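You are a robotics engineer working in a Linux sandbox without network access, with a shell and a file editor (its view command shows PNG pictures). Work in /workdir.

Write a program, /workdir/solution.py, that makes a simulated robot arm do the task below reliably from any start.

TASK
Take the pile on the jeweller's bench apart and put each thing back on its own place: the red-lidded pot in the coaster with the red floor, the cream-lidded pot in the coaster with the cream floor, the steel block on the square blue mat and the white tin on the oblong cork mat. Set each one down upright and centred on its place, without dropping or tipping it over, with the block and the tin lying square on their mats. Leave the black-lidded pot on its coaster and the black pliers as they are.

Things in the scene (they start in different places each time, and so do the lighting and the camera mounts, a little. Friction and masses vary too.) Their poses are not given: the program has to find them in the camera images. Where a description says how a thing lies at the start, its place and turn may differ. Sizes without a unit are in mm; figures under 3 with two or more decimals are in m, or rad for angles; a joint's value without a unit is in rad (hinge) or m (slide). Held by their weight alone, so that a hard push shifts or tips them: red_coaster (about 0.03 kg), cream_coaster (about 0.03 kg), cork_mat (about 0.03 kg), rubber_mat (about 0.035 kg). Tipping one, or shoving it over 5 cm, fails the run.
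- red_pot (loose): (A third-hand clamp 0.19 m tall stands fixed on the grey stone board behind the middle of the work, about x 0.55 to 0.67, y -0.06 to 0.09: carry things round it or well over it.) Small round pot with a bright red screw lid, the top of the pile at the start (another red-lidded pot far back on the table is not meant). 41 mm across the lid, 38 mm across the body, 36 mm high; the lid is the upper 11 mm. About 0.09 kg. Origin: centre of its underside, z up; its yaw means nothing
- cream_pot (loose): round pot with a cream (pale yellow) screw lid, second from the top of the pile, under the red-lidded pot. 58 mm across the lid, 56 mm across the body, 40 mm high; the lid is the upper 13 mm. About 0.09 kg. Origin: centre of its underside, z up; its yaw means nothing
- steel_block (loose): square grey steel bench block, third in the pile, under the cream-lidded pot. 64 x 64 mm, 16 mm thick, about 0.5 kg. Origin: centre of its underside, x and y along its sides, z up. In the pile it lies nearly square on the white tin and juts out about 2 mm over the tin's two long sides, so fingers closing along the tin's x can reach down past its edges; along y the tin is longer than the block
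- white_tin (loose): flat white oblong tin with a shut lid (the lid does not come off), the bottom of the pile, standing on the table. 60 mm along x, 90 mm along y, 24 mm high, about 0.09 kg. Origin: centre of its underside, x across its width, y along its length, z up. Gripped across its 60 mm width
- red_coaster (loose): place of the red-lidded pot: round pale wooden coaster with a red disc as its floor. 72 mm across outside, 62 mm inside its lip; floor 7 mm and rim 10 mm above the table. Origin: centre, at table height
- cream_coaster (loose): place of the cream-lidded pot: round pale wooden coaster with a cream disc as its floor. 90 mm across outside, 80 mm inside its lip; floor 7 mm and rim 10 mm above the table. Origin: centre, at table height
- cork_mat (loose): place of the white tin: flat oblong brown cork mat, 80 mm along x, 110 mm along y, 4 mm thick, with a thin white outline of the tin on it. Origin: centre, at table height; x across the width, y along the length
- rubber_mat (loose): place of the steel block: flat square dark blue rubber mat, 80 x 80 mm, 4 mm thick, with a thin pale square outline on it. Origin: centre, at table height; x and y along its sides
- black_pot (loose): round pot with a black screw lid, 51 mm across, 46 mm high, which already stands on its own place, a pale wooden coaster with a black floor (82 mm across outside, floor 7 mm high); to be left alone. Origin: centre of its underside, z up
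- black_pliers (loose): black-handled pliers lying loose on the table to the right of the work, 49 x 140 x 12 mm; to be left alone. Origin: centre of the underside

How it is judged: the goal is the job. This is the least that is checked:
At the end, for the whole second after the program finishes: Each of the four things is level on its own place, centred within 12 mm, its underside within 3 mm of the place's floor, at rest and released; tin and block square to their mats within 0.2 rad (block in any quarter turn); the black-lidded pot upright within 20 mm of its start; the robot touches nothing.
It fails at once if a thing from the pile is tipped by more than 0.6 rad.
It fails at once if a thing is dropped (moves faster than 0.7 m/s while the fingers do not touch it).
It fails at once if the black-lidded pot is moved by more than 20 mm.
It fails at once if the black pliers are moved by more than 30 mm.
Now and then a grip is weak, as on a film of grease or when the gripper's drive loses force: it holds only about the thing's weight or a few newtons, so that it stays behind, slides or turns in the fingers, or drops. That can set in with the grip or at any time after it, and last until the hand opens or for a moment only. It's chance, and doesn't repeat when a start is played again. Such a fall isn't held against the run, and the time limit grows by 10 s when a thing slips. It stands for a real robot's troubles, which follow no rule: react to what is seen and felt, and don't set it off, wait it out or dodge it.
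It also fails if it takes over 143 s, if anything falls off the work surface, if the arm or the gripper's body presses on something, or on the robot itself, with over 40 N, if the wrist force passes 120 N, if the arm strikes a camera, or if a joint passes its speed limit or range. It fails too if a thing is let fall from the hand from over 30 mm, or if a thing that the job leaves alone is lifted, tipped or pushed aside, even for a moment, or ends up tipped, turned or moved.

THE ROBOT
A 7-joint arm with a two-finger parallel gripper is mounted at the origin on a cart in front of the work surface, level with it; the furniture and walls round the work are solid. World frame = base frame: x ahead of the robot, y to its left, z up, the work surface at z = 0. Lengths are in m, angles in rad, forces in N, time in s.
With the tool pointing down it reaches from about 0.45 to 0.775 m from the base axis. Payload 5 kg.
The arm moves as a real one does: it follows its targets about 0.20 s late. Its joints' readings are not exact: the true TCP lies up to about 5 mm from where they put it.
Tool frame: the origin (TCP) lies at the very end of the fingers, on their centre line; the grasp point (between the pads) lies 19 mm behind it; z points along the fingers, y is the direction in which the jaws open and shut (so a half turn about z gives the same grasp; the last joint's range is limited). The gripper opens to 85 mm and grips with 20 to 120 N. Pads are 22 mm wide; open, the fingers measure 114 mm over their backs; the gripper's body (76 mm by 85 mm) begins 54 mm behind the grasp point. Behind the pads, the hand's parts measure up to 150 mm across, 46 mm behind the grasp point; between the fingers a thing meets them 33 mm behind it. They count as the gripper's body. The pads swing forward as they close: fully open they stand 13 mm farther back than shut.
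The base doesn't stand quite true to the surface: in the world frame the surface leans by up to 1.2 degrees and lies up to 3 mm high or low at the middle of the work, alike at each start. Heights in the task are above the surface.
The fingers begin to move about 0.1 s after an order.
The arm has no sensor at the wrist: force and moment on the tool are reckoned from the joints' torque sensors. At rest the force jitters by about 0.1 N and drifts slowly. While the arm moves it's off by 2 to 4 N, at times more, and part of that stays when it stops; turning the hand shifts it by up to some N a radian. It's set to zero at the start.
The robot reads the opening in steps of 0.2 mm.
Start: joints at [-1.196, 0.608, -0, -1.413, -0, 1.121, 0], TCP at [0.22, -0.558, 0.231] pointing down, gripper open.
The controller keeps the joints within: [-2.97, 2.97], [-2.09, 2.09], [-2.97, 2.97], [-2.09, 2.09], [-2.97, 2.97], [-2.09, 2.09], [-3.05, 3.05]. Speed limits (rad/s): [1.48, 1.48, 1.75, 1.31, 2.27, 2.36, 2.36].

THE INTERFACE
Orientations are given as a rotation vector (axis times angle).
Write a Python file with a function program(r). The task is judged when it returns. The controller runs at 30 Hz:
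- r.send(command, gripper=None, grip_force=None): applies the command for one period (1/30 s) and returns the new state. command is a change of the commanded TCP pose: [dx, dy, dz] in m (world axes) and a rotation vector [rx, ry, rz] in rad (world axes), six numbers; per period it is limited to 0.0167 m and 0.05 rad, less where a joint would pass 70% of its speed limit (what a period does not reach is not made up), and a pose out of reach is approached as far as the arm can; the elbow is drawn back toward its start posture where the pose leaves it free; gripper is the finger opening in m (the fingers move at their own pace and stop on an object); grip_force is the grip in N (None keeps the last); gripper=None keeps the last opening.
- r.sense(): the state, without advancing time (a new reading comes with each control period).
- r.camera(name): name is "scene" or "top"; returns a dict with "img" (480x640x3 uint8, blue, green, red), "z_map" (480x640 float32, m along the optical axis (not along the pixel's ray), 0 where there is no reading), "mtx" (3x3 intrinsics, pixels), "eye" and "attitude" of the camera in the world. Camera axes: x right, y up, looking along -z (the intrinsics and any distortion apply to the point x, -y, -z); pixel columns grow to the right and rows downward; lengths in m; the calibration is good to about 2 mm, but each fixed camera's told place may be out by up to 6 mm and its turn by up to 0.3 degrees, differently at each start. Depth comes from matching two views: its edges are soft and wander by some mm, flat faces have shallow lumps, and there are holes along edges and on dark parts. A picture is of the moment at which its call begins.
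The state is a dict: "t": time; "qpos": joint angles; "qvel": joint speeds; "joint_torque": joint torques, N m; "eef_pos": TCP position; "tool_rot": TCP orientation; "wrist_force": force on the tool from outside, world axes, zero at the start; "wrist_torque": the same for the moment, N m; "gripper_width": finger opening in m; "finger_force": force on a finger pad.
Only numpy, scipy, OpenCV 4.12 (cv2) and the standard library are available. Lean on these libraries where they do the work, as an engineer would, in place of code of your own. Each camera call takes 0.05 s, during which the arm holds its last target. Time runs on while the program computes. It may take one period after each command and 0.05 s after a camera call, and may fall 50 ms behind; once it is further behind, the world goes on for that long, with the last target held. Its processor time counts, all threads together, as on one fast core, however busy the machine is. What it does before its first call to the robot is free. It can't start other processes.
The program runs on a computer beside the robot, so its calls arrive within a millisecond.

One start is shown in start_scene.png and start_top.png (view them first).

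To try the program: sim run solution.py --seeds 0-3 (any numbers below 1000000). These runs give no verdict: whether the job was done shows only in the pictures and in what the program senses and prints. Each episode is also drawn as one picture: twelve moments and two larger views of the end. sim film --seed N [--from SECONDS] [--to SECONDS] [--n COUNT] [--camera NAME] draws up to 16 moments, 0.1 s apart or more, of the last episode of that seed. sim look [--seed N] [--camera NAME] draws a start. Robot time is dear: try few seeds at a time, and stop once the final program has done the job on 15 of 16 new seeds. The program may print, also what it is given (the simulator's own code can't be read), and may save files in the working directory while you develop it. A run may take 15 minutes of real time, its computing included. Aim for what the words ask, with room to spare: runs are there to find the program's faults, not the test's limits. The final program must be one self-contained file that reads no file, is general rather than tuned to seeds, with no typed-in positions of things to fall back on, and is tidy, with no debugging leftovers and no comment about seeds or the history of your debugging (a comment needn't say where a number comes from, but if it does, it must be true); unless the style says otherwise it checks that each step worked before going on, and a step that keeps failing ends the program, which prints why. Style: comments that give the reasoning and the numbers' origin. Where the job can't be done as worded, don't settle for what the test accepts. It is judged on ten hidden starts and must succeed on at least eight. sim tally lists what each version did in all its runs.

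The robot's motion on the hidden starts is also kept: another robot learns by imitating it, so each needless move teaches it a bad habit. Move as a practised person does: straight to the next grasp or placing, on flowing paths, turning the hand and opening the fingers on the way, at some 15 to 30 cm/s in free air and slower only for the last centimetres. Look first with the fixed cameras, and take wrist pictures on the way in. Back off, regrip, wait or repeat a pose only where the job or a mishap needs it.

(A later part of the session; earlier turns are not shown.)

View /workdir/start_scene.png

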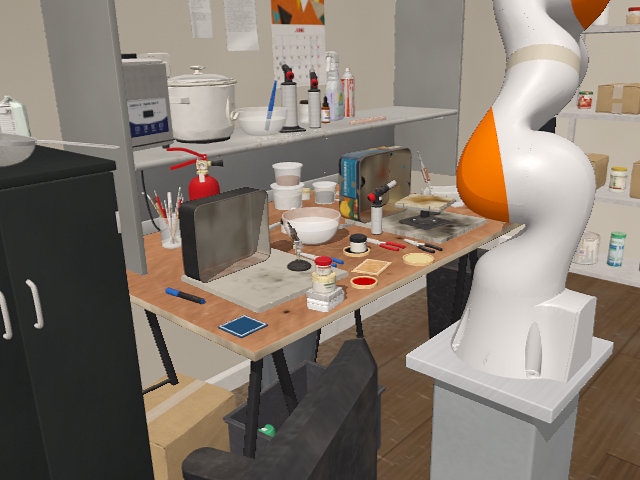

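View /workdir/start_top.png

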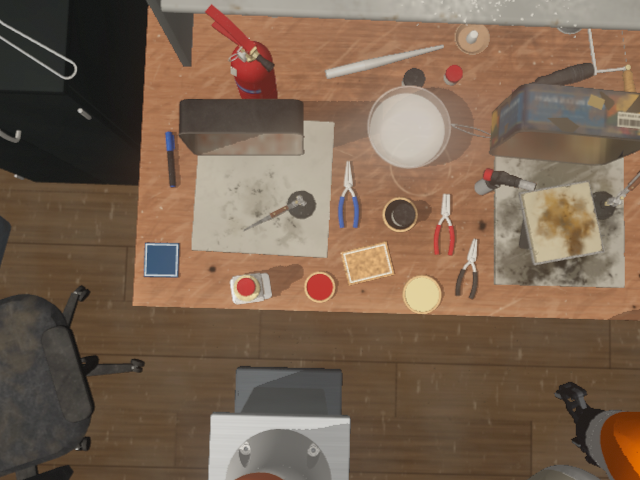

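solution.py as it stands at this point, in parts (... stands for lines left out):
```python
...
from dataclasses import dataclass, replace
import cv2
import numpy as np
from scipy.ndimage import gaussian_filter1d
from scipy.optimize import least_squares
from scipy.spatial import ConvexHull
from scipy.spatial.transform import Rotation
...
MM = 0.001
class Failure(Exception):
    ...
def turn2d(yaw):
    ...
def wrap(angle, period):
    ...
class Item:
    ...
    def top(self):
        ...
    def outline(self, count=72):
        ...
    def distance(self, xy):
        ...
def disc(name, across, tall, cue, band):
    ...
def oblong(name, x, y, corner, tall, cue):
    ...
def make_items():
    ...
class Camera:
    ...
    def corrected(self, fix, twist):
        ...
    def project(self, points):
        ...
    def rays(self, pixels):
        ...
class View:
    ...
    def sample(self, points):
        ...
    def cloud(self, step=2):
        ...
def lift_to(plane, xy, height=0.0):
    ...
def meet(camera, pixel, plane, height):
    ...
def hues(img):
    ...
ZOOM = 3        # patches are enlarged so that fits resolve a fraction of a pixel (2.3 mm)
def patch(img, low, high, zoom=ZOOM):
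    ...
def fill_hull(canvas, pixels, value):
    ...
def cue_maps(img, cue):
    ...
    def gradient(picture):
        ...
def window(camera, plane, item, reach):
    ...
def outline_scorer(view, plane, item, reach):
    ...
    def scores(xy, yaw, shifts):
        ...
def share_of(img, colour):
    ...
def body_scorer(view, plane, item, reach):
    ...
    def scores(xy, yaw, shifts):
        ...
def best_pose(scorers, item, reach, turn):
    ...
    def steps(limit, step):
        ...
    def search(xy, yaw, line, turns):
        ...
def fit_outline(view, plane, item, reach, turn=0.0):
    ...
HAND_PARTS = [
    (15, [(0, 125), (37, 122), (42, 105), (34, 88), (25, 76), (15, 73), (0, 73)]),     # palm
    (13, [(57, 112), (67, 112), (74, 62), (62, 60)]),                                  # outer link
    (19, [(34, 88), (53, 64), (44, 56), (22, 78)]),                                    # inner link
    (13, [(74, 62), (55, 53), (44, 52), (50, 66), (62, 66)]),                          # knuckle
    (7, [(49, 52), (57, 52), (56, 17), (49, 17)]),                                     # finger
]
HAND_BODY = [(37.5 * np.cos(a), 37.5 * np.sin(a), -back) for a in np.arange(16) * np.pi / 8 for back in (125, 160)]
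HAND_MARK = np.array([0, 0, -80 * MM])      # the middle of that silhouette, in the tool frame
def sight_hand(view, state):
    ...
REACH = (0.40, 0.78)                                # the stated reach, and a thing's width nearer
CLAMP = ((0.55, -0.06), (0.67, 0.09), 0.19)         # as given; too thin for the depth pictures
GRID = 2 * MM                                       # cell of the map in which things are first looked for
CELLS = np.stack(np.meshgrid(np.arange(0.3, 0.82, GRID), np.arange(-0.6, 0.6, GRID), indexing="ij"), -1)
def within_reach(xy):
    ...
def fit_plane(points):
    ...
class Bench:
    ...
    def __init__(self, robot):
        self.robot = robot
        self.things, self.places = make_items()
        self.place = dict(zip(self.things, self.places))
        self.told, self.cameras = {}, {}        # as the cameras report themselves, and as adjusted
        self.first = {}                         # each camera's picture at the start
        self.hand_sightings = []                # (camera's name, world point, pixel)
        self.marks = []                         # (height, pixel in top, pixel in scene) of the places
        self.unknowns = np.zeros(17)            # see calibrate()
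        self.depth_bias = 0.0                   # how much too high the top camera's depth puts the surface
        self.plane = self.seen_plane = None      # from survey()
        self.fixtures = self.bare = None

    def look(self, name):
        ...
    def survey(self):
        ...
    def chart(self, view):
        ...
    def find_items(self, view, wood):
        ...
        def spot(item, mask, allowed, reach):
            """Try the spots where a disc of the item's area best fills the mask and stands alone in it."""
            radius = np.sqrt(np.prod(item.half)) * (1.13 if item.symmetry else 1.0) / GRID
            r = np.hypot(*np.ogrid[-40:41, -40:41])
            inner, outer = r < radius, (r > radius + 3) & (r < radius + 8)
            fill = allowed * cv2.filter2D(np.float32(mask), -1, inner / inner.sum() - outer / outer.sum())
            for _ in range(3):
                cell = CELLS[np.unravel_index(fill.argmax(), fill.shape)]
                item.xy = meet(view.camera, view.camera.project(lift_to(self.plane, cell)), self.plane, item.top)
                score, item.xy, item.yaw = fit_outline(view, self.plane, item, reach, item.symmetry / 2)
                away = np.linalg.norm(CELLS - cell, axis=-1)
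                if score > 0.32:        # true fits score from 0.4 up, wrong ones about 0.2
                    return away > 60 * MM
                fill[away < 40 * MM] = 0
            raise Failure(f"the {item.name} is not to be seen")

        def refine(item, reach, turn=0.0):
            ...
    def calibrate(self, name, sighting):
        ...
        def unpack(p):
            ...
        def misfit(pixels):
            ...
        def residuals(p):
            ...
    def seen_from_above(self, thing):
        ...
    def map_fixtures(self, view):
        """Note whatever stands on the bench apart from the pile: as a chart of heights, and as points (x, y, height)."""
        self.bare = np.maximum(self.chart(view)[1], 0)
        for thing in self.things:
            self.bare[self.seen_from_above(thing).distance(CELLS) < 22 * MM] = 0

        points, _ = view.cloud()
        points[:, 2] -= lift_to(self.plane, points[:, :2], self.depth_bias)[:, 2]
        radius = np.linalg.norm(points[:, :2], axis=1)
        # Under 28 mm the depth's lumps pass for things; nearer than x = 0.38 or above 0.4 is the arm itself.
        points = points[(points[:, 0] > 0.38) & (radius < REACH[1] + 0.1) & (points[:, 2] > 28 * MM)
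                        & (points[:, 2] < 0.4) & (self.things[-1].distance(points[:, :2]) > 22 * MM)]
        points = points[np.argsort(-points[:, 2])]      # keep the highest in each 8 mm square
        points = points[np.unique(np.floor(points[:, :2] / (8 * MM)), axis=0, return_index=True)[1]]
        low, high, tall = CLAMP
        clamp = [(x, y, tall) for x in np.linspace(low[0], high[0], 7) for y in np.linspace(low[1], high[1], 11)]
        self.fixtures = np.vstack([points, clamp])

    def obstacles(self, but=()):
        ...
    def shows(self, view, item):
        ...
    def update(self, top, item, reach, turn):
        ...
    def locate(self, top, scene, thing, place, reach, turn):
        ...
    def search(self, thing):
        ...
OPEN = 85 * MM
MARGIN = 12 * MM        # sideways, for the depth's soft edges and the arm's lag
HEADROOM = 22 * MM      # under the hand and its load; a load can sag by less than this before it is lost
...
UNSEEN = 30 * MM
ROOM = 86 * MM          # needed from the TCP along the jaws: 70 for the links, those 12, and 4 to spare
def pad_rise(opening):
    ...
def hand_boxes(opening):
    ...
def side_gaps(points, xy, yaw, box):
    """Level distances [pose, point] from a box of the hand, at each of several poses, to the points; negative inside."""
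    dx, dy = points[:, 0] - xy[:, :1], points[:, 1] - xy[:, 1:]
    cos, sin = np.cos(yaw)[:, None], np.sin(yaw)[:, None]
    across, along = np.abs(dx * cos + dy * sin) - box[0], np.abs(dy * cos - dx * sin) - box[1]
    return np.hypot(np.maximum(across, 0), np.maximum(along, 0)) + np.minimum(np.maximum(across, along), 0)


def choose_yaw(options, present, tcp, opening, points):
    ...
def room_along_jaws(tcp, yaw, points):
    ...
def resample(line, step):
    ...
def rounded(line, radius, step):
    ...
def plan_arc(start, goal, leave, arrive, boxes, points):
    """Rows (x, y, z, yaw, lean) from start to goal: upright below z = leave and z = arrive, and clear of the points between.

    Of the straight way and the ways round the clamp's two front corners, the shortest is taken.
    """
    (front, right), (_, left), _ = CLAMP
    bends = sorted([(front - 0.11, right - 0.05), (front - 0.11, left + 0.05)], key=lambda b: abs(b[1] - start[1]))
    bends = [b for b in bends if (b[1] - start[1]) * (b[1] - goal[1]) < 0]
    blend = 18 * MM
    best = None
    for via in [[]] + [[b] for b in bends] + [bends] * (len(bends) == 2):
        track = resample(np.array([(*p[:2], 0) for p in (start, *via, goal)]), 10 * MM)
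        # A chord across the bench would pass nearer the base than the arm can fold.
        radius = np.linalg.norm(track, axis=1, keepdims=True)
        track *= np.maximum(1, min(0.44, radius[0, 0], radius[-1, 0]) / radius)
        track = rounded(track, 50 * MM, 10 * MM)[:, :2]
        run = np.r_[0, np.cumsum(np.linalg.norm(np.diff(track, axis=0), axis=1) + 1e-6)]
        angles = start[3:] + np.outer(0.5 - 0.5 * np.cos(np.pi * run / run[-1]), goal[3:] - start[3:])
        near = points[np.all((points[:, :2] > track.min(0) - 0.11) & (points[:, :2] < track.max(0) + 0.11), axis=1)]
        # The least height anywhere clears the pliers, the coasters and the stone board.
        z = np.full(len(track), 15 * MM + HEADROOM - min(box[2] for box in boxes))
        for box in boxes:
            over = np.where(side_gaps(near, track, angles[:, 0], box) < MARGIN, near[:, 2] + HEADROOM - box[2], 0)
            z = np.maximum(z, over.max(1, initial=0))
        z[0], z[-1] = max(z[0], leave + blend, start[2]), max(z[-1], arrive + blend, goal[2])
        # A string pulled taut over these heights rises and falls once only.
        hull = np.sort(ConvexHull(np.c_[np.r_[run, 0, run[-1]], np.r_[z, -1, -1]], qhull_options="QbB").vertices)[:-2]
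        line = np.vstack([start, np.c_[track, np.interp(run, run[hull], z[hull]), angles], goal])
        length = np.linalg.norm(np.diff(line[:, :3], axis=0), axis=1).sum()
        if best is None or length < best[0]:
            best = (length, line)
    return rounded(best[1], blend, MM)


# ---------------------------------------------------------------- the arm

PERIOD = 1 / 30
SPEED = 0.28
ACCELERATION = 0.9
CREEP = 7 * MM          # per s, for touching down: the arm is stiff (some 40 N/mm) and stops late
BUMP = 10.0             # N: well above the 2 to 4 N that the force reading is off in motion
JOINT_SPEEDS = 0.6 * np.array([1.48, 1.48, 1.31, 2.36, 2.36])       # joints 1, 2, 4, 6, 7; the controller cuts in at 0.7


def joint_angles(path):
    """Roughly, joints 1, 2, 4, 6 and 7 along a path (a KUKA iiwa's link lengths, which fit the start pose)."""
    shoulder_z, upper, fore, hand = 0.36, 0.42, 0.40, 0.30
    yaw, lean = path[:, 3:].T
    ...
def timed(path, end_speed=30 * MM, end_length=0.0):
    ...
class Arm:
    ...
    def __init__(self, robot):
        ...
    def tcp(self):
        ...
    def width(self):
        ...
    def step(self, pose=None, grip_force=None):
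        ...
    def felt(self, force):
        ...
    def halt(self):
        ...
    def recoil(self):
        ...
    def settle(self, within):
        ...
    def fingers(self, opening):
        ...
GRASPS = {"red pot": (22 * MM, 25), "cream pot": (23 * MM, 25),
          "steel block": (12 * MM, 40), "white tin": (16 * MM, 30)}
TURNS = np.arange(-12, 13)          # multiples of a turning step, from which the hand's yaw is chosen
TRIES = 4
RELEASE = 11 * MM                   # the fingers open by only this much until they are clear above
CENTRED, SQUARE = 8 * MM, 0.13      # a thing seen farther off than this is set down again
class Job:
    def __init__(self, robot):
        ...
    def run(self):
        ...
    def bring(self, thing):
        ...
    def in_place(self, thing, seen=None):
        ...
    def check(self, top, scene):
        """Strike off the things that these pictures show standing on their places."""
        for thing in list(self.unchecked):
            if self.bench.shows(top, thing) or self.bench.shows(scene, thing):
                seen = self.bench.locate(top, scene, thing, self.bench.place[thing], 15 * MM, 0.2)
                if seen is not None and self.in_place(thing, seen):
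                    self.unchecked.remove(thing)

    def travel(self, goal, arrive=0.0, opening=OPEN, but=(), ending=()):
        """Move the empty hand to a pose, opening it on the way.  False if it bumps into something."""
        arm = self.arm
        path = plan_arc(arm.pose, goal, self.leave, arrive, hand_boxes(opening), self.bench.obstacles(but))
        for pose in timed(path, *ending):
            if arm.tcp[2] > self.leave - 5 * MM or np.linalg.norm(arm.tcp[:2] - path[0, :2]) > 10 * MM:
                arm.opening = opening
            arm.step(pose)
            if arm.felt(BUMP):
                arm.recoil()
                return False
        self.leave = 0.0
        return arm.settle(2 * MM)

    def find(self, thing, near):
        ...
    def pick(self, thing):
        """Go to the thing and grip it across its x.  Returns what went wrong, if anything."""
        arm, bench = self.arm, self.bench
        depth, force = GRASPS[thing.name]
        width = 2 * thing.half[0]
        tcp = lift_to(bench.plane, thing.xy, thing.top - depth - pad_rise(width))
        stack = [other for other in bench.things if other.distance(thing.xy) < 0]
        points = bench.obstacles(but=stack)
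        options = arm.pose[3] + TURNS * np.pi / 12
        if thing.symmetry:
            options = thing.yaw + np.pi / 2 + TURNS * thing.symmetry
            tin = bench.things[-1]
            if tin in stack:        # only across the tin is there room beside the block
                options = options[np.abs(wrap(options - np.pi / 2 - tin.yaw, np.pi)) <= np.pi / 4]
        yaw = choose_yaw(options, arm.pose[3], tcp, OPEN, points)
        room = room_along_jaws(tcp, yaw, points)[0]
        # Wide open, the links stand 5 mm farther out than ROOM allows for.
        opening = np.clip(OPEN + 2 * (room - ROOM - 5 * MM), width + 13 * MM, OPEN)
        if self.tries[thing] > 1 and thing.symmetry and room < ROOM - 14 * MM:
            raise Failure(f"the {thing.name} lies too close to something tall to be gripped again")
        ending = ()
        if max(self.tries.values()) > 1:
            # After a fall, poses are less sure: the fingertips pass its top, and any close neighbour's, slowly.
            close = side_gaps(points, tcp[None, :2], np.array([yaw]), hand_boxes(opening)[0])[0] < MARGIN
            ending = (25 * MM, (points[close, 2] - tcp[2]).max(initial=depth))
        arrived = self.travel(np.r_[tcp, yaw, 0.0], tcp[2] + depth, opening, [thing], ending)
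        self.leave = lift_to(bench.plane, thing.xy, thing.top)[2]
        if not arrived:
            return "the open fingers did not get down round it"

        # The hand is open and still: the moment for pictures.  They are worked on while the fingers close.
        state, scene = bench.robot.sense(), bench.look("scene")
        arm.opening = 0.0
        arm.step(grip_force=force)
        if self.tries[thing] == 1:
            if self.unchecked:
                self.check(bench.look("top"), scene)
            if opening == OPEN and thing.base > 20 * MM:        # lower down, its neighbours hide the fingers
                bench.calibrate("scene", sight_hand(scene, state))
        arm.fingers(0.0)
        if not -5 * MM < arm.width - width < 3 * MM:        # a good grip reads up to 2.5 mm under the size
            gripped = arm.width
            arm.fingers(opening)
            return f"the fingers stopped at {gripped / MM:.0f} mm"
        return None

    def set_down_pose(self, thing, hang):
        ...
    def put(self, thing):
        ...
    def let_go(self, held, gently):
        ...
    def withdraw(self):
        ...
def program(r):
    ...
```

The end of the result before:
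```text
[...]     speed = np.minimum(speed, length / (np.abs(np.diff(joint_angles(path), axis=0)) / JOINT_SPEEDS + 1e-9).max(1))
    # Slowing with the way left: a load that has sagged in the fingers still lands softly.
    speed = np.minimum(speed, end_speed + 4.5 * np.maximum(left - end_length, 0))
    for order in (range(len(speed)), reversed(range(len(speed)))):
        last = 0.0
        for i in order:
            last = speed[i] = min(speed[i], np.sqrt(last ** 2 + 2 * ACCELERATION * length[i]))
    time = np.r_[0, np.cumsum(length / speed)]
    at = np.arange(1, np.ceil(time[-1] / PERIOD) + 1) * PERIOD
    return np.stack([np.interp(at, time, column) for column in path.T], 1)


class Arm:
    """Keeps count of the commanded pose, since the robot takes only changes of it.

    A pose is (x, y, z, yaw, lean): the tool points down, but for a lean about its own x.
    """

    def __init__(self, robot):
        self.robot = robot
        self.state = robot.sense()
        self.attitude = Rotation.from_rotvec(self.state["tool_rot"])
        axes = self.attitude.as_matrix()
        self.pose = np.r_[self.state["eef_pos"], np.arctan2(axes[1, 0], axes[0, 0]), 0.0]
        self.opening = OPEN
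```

```bash
cd /workdir; python3 - <<'E'
s=open('p2.py').read()
s=s.replace("opening=OPEN, but=(), ending=()):","opening=OPEN, ending=()):").replace("self.bench.obstacles(but))","self.bench.obstacles())").replace("opening, [thing], ending)","opening, ending)")
s=s.replace('''"""Note whatever stands on the bench apart from the pile: as a chart of heights, and as points (x, y, height)."""''','''"""Note what stands on the bench apart from the pile: as a chart of heights, and as points (x, y, height)."""''')
s=s.replace('''"""Level distances [pose, point] from a box of the hand, at each of several poses, to the points; negative inside."""''','''"""Level distances [pose, point] from a box of the hand, at several poses, to the points; negative inside."""''')
s=s.replace('''"""Rows (x, y, z, yaw, lean) from start to goal: upright below z = leave and z = arrive, and clear of the points between.''','''"""Poses from start to goal: straight up to z = leave, clear over the points, straight down from z = arrive.''')
s=s.replace("JOINT_SPEEDS = 0.6 * np.array([1.48, 1.48, 1.31, 2.36, 2.36])       # joints 1, 2, 4, 6, 7; the controller cuts in at 0.7","# Joints 1, 2, 4, 6 and 7, kept under the 0.7 of their limits at which the controller drops motion.\nJOINT_SPEEDS = 0.6 * np.array([1.48, 1.48, 1.31, 2.36, 2.36])")
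s=s.replace("        self.plane = self.seen_plane = None      # from survey()\n        self.fixtures = self.bare = None\n","        self.plane = self.seen_plane = None     # the surface as adjusted, and as the depth shows it\n        self.fixtures = self.bare = None        # see map_fixtures()\n")
s=s.replace("            radius = np.sqrt(np.prod(item.half)) * (1.13 if item.symmetry else 1.0) / GRID","            radius = np.sqrt(np.prod(item.half) * (4 / np.pi if item.symmetry else 1.0)) / GRID")
s=s.replace("    blend = 18 * MM\n","    blend = 18 * MM         # rounding cuts a right angle by 0.4 of this, well within HEADROOM\n")
s=s.replace("SPEED = 0.28\nACCELERATION = 0.9\n","SPEED = 0.28            # m/s in free air\nACCELERATION = 0.9      # m/s^2, along the path and in bends\n")
open('p2.py','w').write(s)
E
cat p1.py p2.py tail.py > dev.py; cat p1.py p2.py | grep -v '^ *LOG(' > solution.py; python3 -m pyflakes solution.py; awk 'length>120{print FNR": "length}' solution.py; grep -n "LOG\|DBG" solution.py; sim run solution.py --seeds 1000-1007 | grep -v printed
```

```text
seed 1000: ran (25.58 s, 0.18 s of it while the program computed)
  peaks (forces smoothed over 0.04 s; joint_speed as a share of its limit): {'wrist_N': 27.51, 'joint_speed': 0.59}
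    red pot: seen 0.8 mm and 0.00 rad off its place
    cream pot: seen 2.3 mm and 0.00 rad off its place
    steel block: seen 0.4 mm and 0.00 rad off its place
    white tin: seen 2.1 mm and 0.00 rad off its place
    Done: all four things were seen standing on their places.
seed 1001: ran (26.92 s, 0.26 s of it while the program computed)
  peaks (forces smoothed over 0.04 s; joint_speed as a share of its limit): {'wrist_N': 23.19, 'joint_speed': 0.6}
    red pot: seen 0.0 mm and 0.00 rad off its place
    13.0 s, cream pot: it was not felt to meet its place; looking for it
    cream pot: seen 3.1 mm and 0.00 rad off its place
    red pot: seen 0.0 mm and 0.00 rad off its place
    steel block: seen 1.5 mm and 0.00 rad off its place
    white tin: seen 2.2 mm and 0.00 rad off its place
    Done: all four things were seen standing on their places.
seed 1002: ran (22.03 s, 0.23 s of it while the program computed)
  peaks (forces smoothed over 0.04 s; joint_speed as a share of its limit): {'wrist_N': 37.81, 'joint_speed': 0.6}
    red pot: seen 1.5 mm and 0.00 rad off its place
    cream pot: seen 2.1 mm and 0.00 rad off its place
    steel block: seen 1.6 mm and 0.00 rad off its place
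    white tin: seen 1.5 mm and 0.00 rad off its place
    Done: all four things were seen standing on their places.
seed 1003: ran (33.47 s, 0.53 s of it while the program computed)
  peaks (forces smoothed over 0.04 s; joint_speed as a share of its limit): {'wrist_N': 48.23, 'joint_speed': 0.58}
    red pot: seen 0.0 mm and 0.00 rad off its place
    cream pot: seen 1.5 mm and 0.00 rad off its place
    15.2 s, steel block: it slipped out of the fingers; looking for it
    steel block: seen 486.0 mm and 0.05 rad off its place
    red pot: seen 0.0 mm and 0.00 rad off its place
    cream pot: seen 1.5 mm and 0.00 rad off its place
    steel block: seen 2.1 mm and 0.00 rad off its place
    white tin: seen 1.1 mm and 0.01 rad off its place
    Done: all four things were seen standing on their places.
seed 1004: ran (27.81 s, 0.53 s of it while the program computed)
  peaks (forces smoothed over 0.04 s; joint_speed as a share of its limit): {'wrist_N': 33.19, 'joint_speed': 0.58}
    red pot: seen 3.2 mm and 0.00 rad off its place
    cream pot: seen 3.4 mm and 0.00 rad off its place
    steel block: seen 2.1 mm and 0.01 rad off its place
    16.8 s, white tin: it slipped out of the fingers; looking for it
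    white tin: seen 504.3 mm and 0.99 rad off its place
    red pot: seen 2.1 mm and 0.00 rad off its place
    cream pot: seen 3.7 mm and 0.00 rad off its place
    steel block: seen 1.7 mm and 0.01 rad off its place
    white tin: seen 5.4 mm and 0.02 rad off its place
    Done: all four things were seen standing on their places.
seed 1005: ran (26.14 s, 0.47 s of it while the program computed)
  peaks (forces smoothed over 0.04 s; joint_speed as a share of its limit): {'wrist_N': 24.19, 'joint_speed': 0.59}
    red pot: seen 0.3 mm and 0.00 rad off its place
    cream pot: seen 1.5 mm and 0.00 rad off its place
    steel block: seen 5.4 mm and 0.00 rad off its place
    white tin: seen 10.8 mm and 0.00 rad off its place
    white tin: seen 5.9 mm and 0.05 rad off its place
    Done: all four things were seen standing on their places.
seed 1006: ran (24.23 s, 0.43 s of it while the program computed)
  peaks (forces smoothed over 0.04 s; joint_speed as a share of its limit): {'wrist_N': 60.66, 'joint_speed': 0.6}
    red pot: seen 0.0 mm and 0.00 rad off its place
    cream pot: seen 1.5 mm and 0.00 rad off its place
    steel block: seen 0.8 mm and 0.02 rad off its place
    white tin: seen 2.1 mm and 0.00 rad off its place
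    Done: all four things were seen standing on their places.
seed 1007: ran (23.61 s, 0.64 s of it while the program computed)
  peaks (forces smoothed over 0.04 s; joint_speed as a share of its limit): {'wrist_N': 24.91, 'joint_speed': 0.6}
    red pot: seen 0.0 mm and 0.00 rad off its place
    cream pot: seen 0.0 mm and 0.00 rad off its place
    steel block: seen 2.3 mm and 0.01 rad off its place
    white tin: seen 0.0 mm and 0.02 rad off its place
    Done: all four things were seen standing on their places.
seed 1000 drawn, picture: /workdir/pics/film_120_1000.png
seed 1001 drawn, picture: /workdir/pics/film_120_1001.png
seed 1002 drawn, picture: /workdir/pics/film_120_1002.png
seed 1003 drawn, picture: /workdir/pics/film_120_1003.png
seed 1004 drawn, picture: /workdir/pics/film_120_1004.png
seed 1005 drawn, picture: /workdir/pics/film_120_1005.png
seed 1006 drawn, picture: /workdir/pics/film_120_1006.png
seed 1007 drawn, picture: /workdir/pics/film_120_1007.png
8 run
```

```bash
cd /workdir; for s in 1001 1005 1006; do sim run dev.py --seeds $s-$s > o$s.txt & done; wait; cat o1001.txt o1005.txt o1006.txt | grep -v -e spot -e printed -e drawn -e "seen .* mm"
```

View /workdir/pics/film_120_1005.png

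```text
seed 1001: ran (34.07 s, 0.92 s of it while the program computed)
  peaks (forces smoothed over 0.04 s; joint_speed as a share of its limit): {'wrist_N': 33.33, 'joint_speed': 0.6}
    0.28 hand 0.7509 0.8096 [4. 3.]
    2.98 hand 0.5648 0.6518 [-0.33  0.  ]
    3.44 grip red pot 0.0386 24.3768 0.085 [-4.56 12.44  2.67] 0.0061
    6.54 touch red pot True [-0.   -0.23 -0.35] [453.47 274.8   23.33] 0.0 0.0
    6.62 update cream pot 0.6074 [-0.9  0.9] 0.0
    9.56 locate red pot 0.007 [453.49 274.98] 0.2479 [0. 0.] 0.0 True True
    9.56 hand 0.6367 0.7857 [0. 0.]
    9.86 grip cream pot 0.0567 24.6971 0.085 [-4.56 12.44  2.67] 0.0061
    11.79 touch cream pot True [ 0.11 -0.18 -0.31] [438.23 -47.06  19.16] 0.0 0.0
    11.88 update steel block 0.4409 [ 3.6 -0.9] 0.0
    13.88 locate cream pot 0.007 [438.11 -46.84] 0.3509 [ 1.5 -1.5] 0.0 True True
    13.88 hand 0.7487 0.9 [-0.33 -0.33]
    14.14 grip steel block 0.0632 41.2128 0.085 [-4.62 12.41  2.45] 0.0063
    14.8 s, steel block: it slipped out of the fingers; looking for it
    17.23 locate steel block 0.024 [ 498.95 -193.19] 0.7489 [1.8 2.1] -0.05 True True
    17.23 update blue mat 0.5743 [0. 0.] 0.01
    17.23 update cork mat 0.4754 [-0.3 -0.3] 0.01
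    19.86 grip steel block 0.0632 41.0476 0.077 [-4.62 12.41  2.45] 0.0063
    21.99 touch steel block True [-0.35  0.16 -0.25] [ 647.41 -276.68   -1.82] -0.0002 0.0
    24.54 locate red pot 0.007 [453.24 274.92] 0.2468 [0. 0.] 0.0 True True
    24.54 locate cream pot 0.007 [437.91 -46.91] 0.3535 [ 1.5 -1.5] 0.0 True True
    24.59 locate steel block 0.004 [ 647.58 -276.81] 0.4125 [-1.5  0. ] 0.0 True False
    24.82 grip white tin 0.059 30.2017 0.085 [-4.62 12.41  2.45] 0.0063
    27.73 touch white tin True [-0.04 -0.27  0.54] [450.46 131.81   9.58] 0.0 0.0
    28.89 locate white tin 0.004 [450.52 132.21] 0.4223 [ 0.9 -2.1] 0.0 False True
    Done: all four things were seen standing on their places.
    28.89 end
    FINAL red pot (array([0., 0.]), '') [453.23 274.91]
    FINAL cream pot (array([ 1.5, -1.5]), '') [437.91 -46.91]
    FINAL steel block (array([-2.1,  1.8]), np.float64(0.0)) [ 647.58 -276.81]
    FINAL white tin (array([ 0.3, -1.8]), np.float64(0.0)) [450.52 132.21]
    tag 461253
1 run
seed 1005: ran (28.75 s, 0.72 s of it while the program computed)
  peaks (forces smoothed over 0.04 s; joint_speed as a share of its limit): {'wrist_N': 104.26, 'joint_speed': 0.59}
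    0.37 hand 0.5901 0.803 [4.67 4.33]
    3.33 hand 0.6692 0.695 [ 1.   -1.33]
    3.79 grip red pot 0.0386 24.1187 0.085 [ 4.05 12.49  0.77] 0.0054
    6.16 touch red pot True [-0.03  0.22 -0.39] [ 455.96 -304.57   20.78] -0.0002 0.0
    6.24 update cream pot 0.6161 [ 0.3 -0.3] 0.0
    8.38 locate red pot 0.007 [ 455.91 -304.6 ] 0.1824 [0.3 0. ] 0.0 True True
    8.38 hand 0.7241 0.8426 [ 0.67 -0.33]
    8.68 grip cream pot 0.0567 24.2 0.085 [ 4.37 12.64  0.2 ] 0.005
    11.34 touch cream pot True [-0.01 -0.22 -0.48] [448.98 287.65  25.11] 0.0 0.0
    11.43 update steel block 0.4818 [0.  0.6] 0.0
    13.86 locate cream pot 0.007 [448.98 287.9 ] 0.2781 [ 0.  -1.5] 0.0 True True
    13.86 hand 0.7529 0.9604 [ 0.33 -0.33]
    14.12 grip steel block 0.0632 39.0748 0.085 [ 4.49 12.72 -0.12] 0.0049
    15.53 touch steel block True [-0.3   0.87  5.56] [ 459.28 -175.06    7.84] -0.0009 0.0
    15.61 update white tin 0.6202 [-0.9  0.6] 0.0
    17.51 grip white tin 0.059 29.8723 0.085 [ 4.49 12.72 -0.12] 0.0049
    20.61 touch white tin True [-0.01  0.07 -4.18] [ 661.25 -280.25    9.41] -0.0002 0.25
    22.11 locate steel block 0.004 [ 459.56 -175.82] 0.6207 [-3.  6.] 0.01 False True
    22.11 locate white tin 0.004 [ 662.85 -279.86] 0.5741 [-9.   4.5] 0.0 False True
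    24.86 locate white tin 0.004 [ 657.47 -282.45] 0.8568 [0.  4.5] 0.04 True True
    Done: all four things were seen standing on their places.
    24.86 end
    FINAL red pot (array([0.3, 0. ]), '') [ 456.39 -304.56]
    FINAL cream pot (array([ 0. , -1.5]), '') [449.16 288.1 ]
    FINAL steel block (array([-0.6,  2.4]), np.float64(0.0)) [ 459.56 -175.82]
    FINAL white tin (array([-6.,  3.]), np.float64(0.05)) [ 662.85 -279.86]
    tag 426059
1 run
seed 1006: ran (28.81 s, 0.38 s of it while the program computed)
  peaks (forces smoothed over 0.04 s; joint_speed as a share of its limit): {'wrist_N': 25.22, 'joint_speed': 0.6}
    0.26 hand 0.5263 0.8234 [2.33 2.33]
    3.05 hand 0.6678 0.6949 [-0.67  0.  ]
    3.52 grip red pot 0.0386 24.6723 0.085 [-8.12 13.09  5.97] 0.0047
    5.95 touch red pot True [ 0.   -0.19 -0.89] [451.89 -55.9   20.49] 0.0 0.0
    6.03 update cream pot 0.6695 [0. 0.] 0.0
    8.23 locate red pot 0.007 [452.02 -56.07] 0.3201 [0. 0.] 0.0 True True
    8.23 hand 0.6539 0.7588 [-0.33  0.33]
    8.53 grip cream pot 0.0567 25.6017 0.085 [-8.23 13.03  6.36] 0.0043
    10.60 touch cream pot True [ 0.18  0.09 -0.62] [ 445.77 -307.79   17.13] 0.0 0.0
    10.68 update steel block 0.5488 [0. 0.] 0.0
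    12.48 locate cream pot 0.007 [ 445.61 -307.94] 0.2481 [-0.6 -0.6] 0.0 False True
    12.48 hand 0.6711 0.8318 [-0.33  0.  ]
    12.75 grip steel block 0.063 43.0675 0.085 [-8.29 13.01  6.36] 0.0042
    15.72 touch steel block True [-0.11 -0.24 -0.79] [440.92 105.98   5.7 ] 0.0 0.0
    15.80 update white tin 0.7225 [0.9 1.2] 0.02
    18.47 locate steel block 0.004 [440.96 106.46] 0.8692 [-0.9  0.9] 0.02 True True
    18.77 grip white tin 0.0588 32.5618 0.085 [-8.29 13.01  6.36] 0.0042
    22.20 touch white tin True [-0.03 -0.25 -0.22] [452.43 249.31  12.64] 0.0 0.0
    23.33 locate white tin 0.004 [452.51 249.73] 0.5698 [-1.5  1.5] 0.0 False True
    Done: all four things were seen standing on their places.
    23.33 end
    FINAL red pot (array([0., 0.]), '') [451.95 -56.48]
    FINAL cream pot (array([-1.5,  0. ]), '') [ 445.52 -308.07]
    FINAL steel block (array([-0.6,  0.6]), np.float64(0.02)) [440.96 106.46]
    FINAL white tin (array([-2.1,  0.9]), np.float64(0.0)) [452.51 249.73]
    tag 445994
1 run
```

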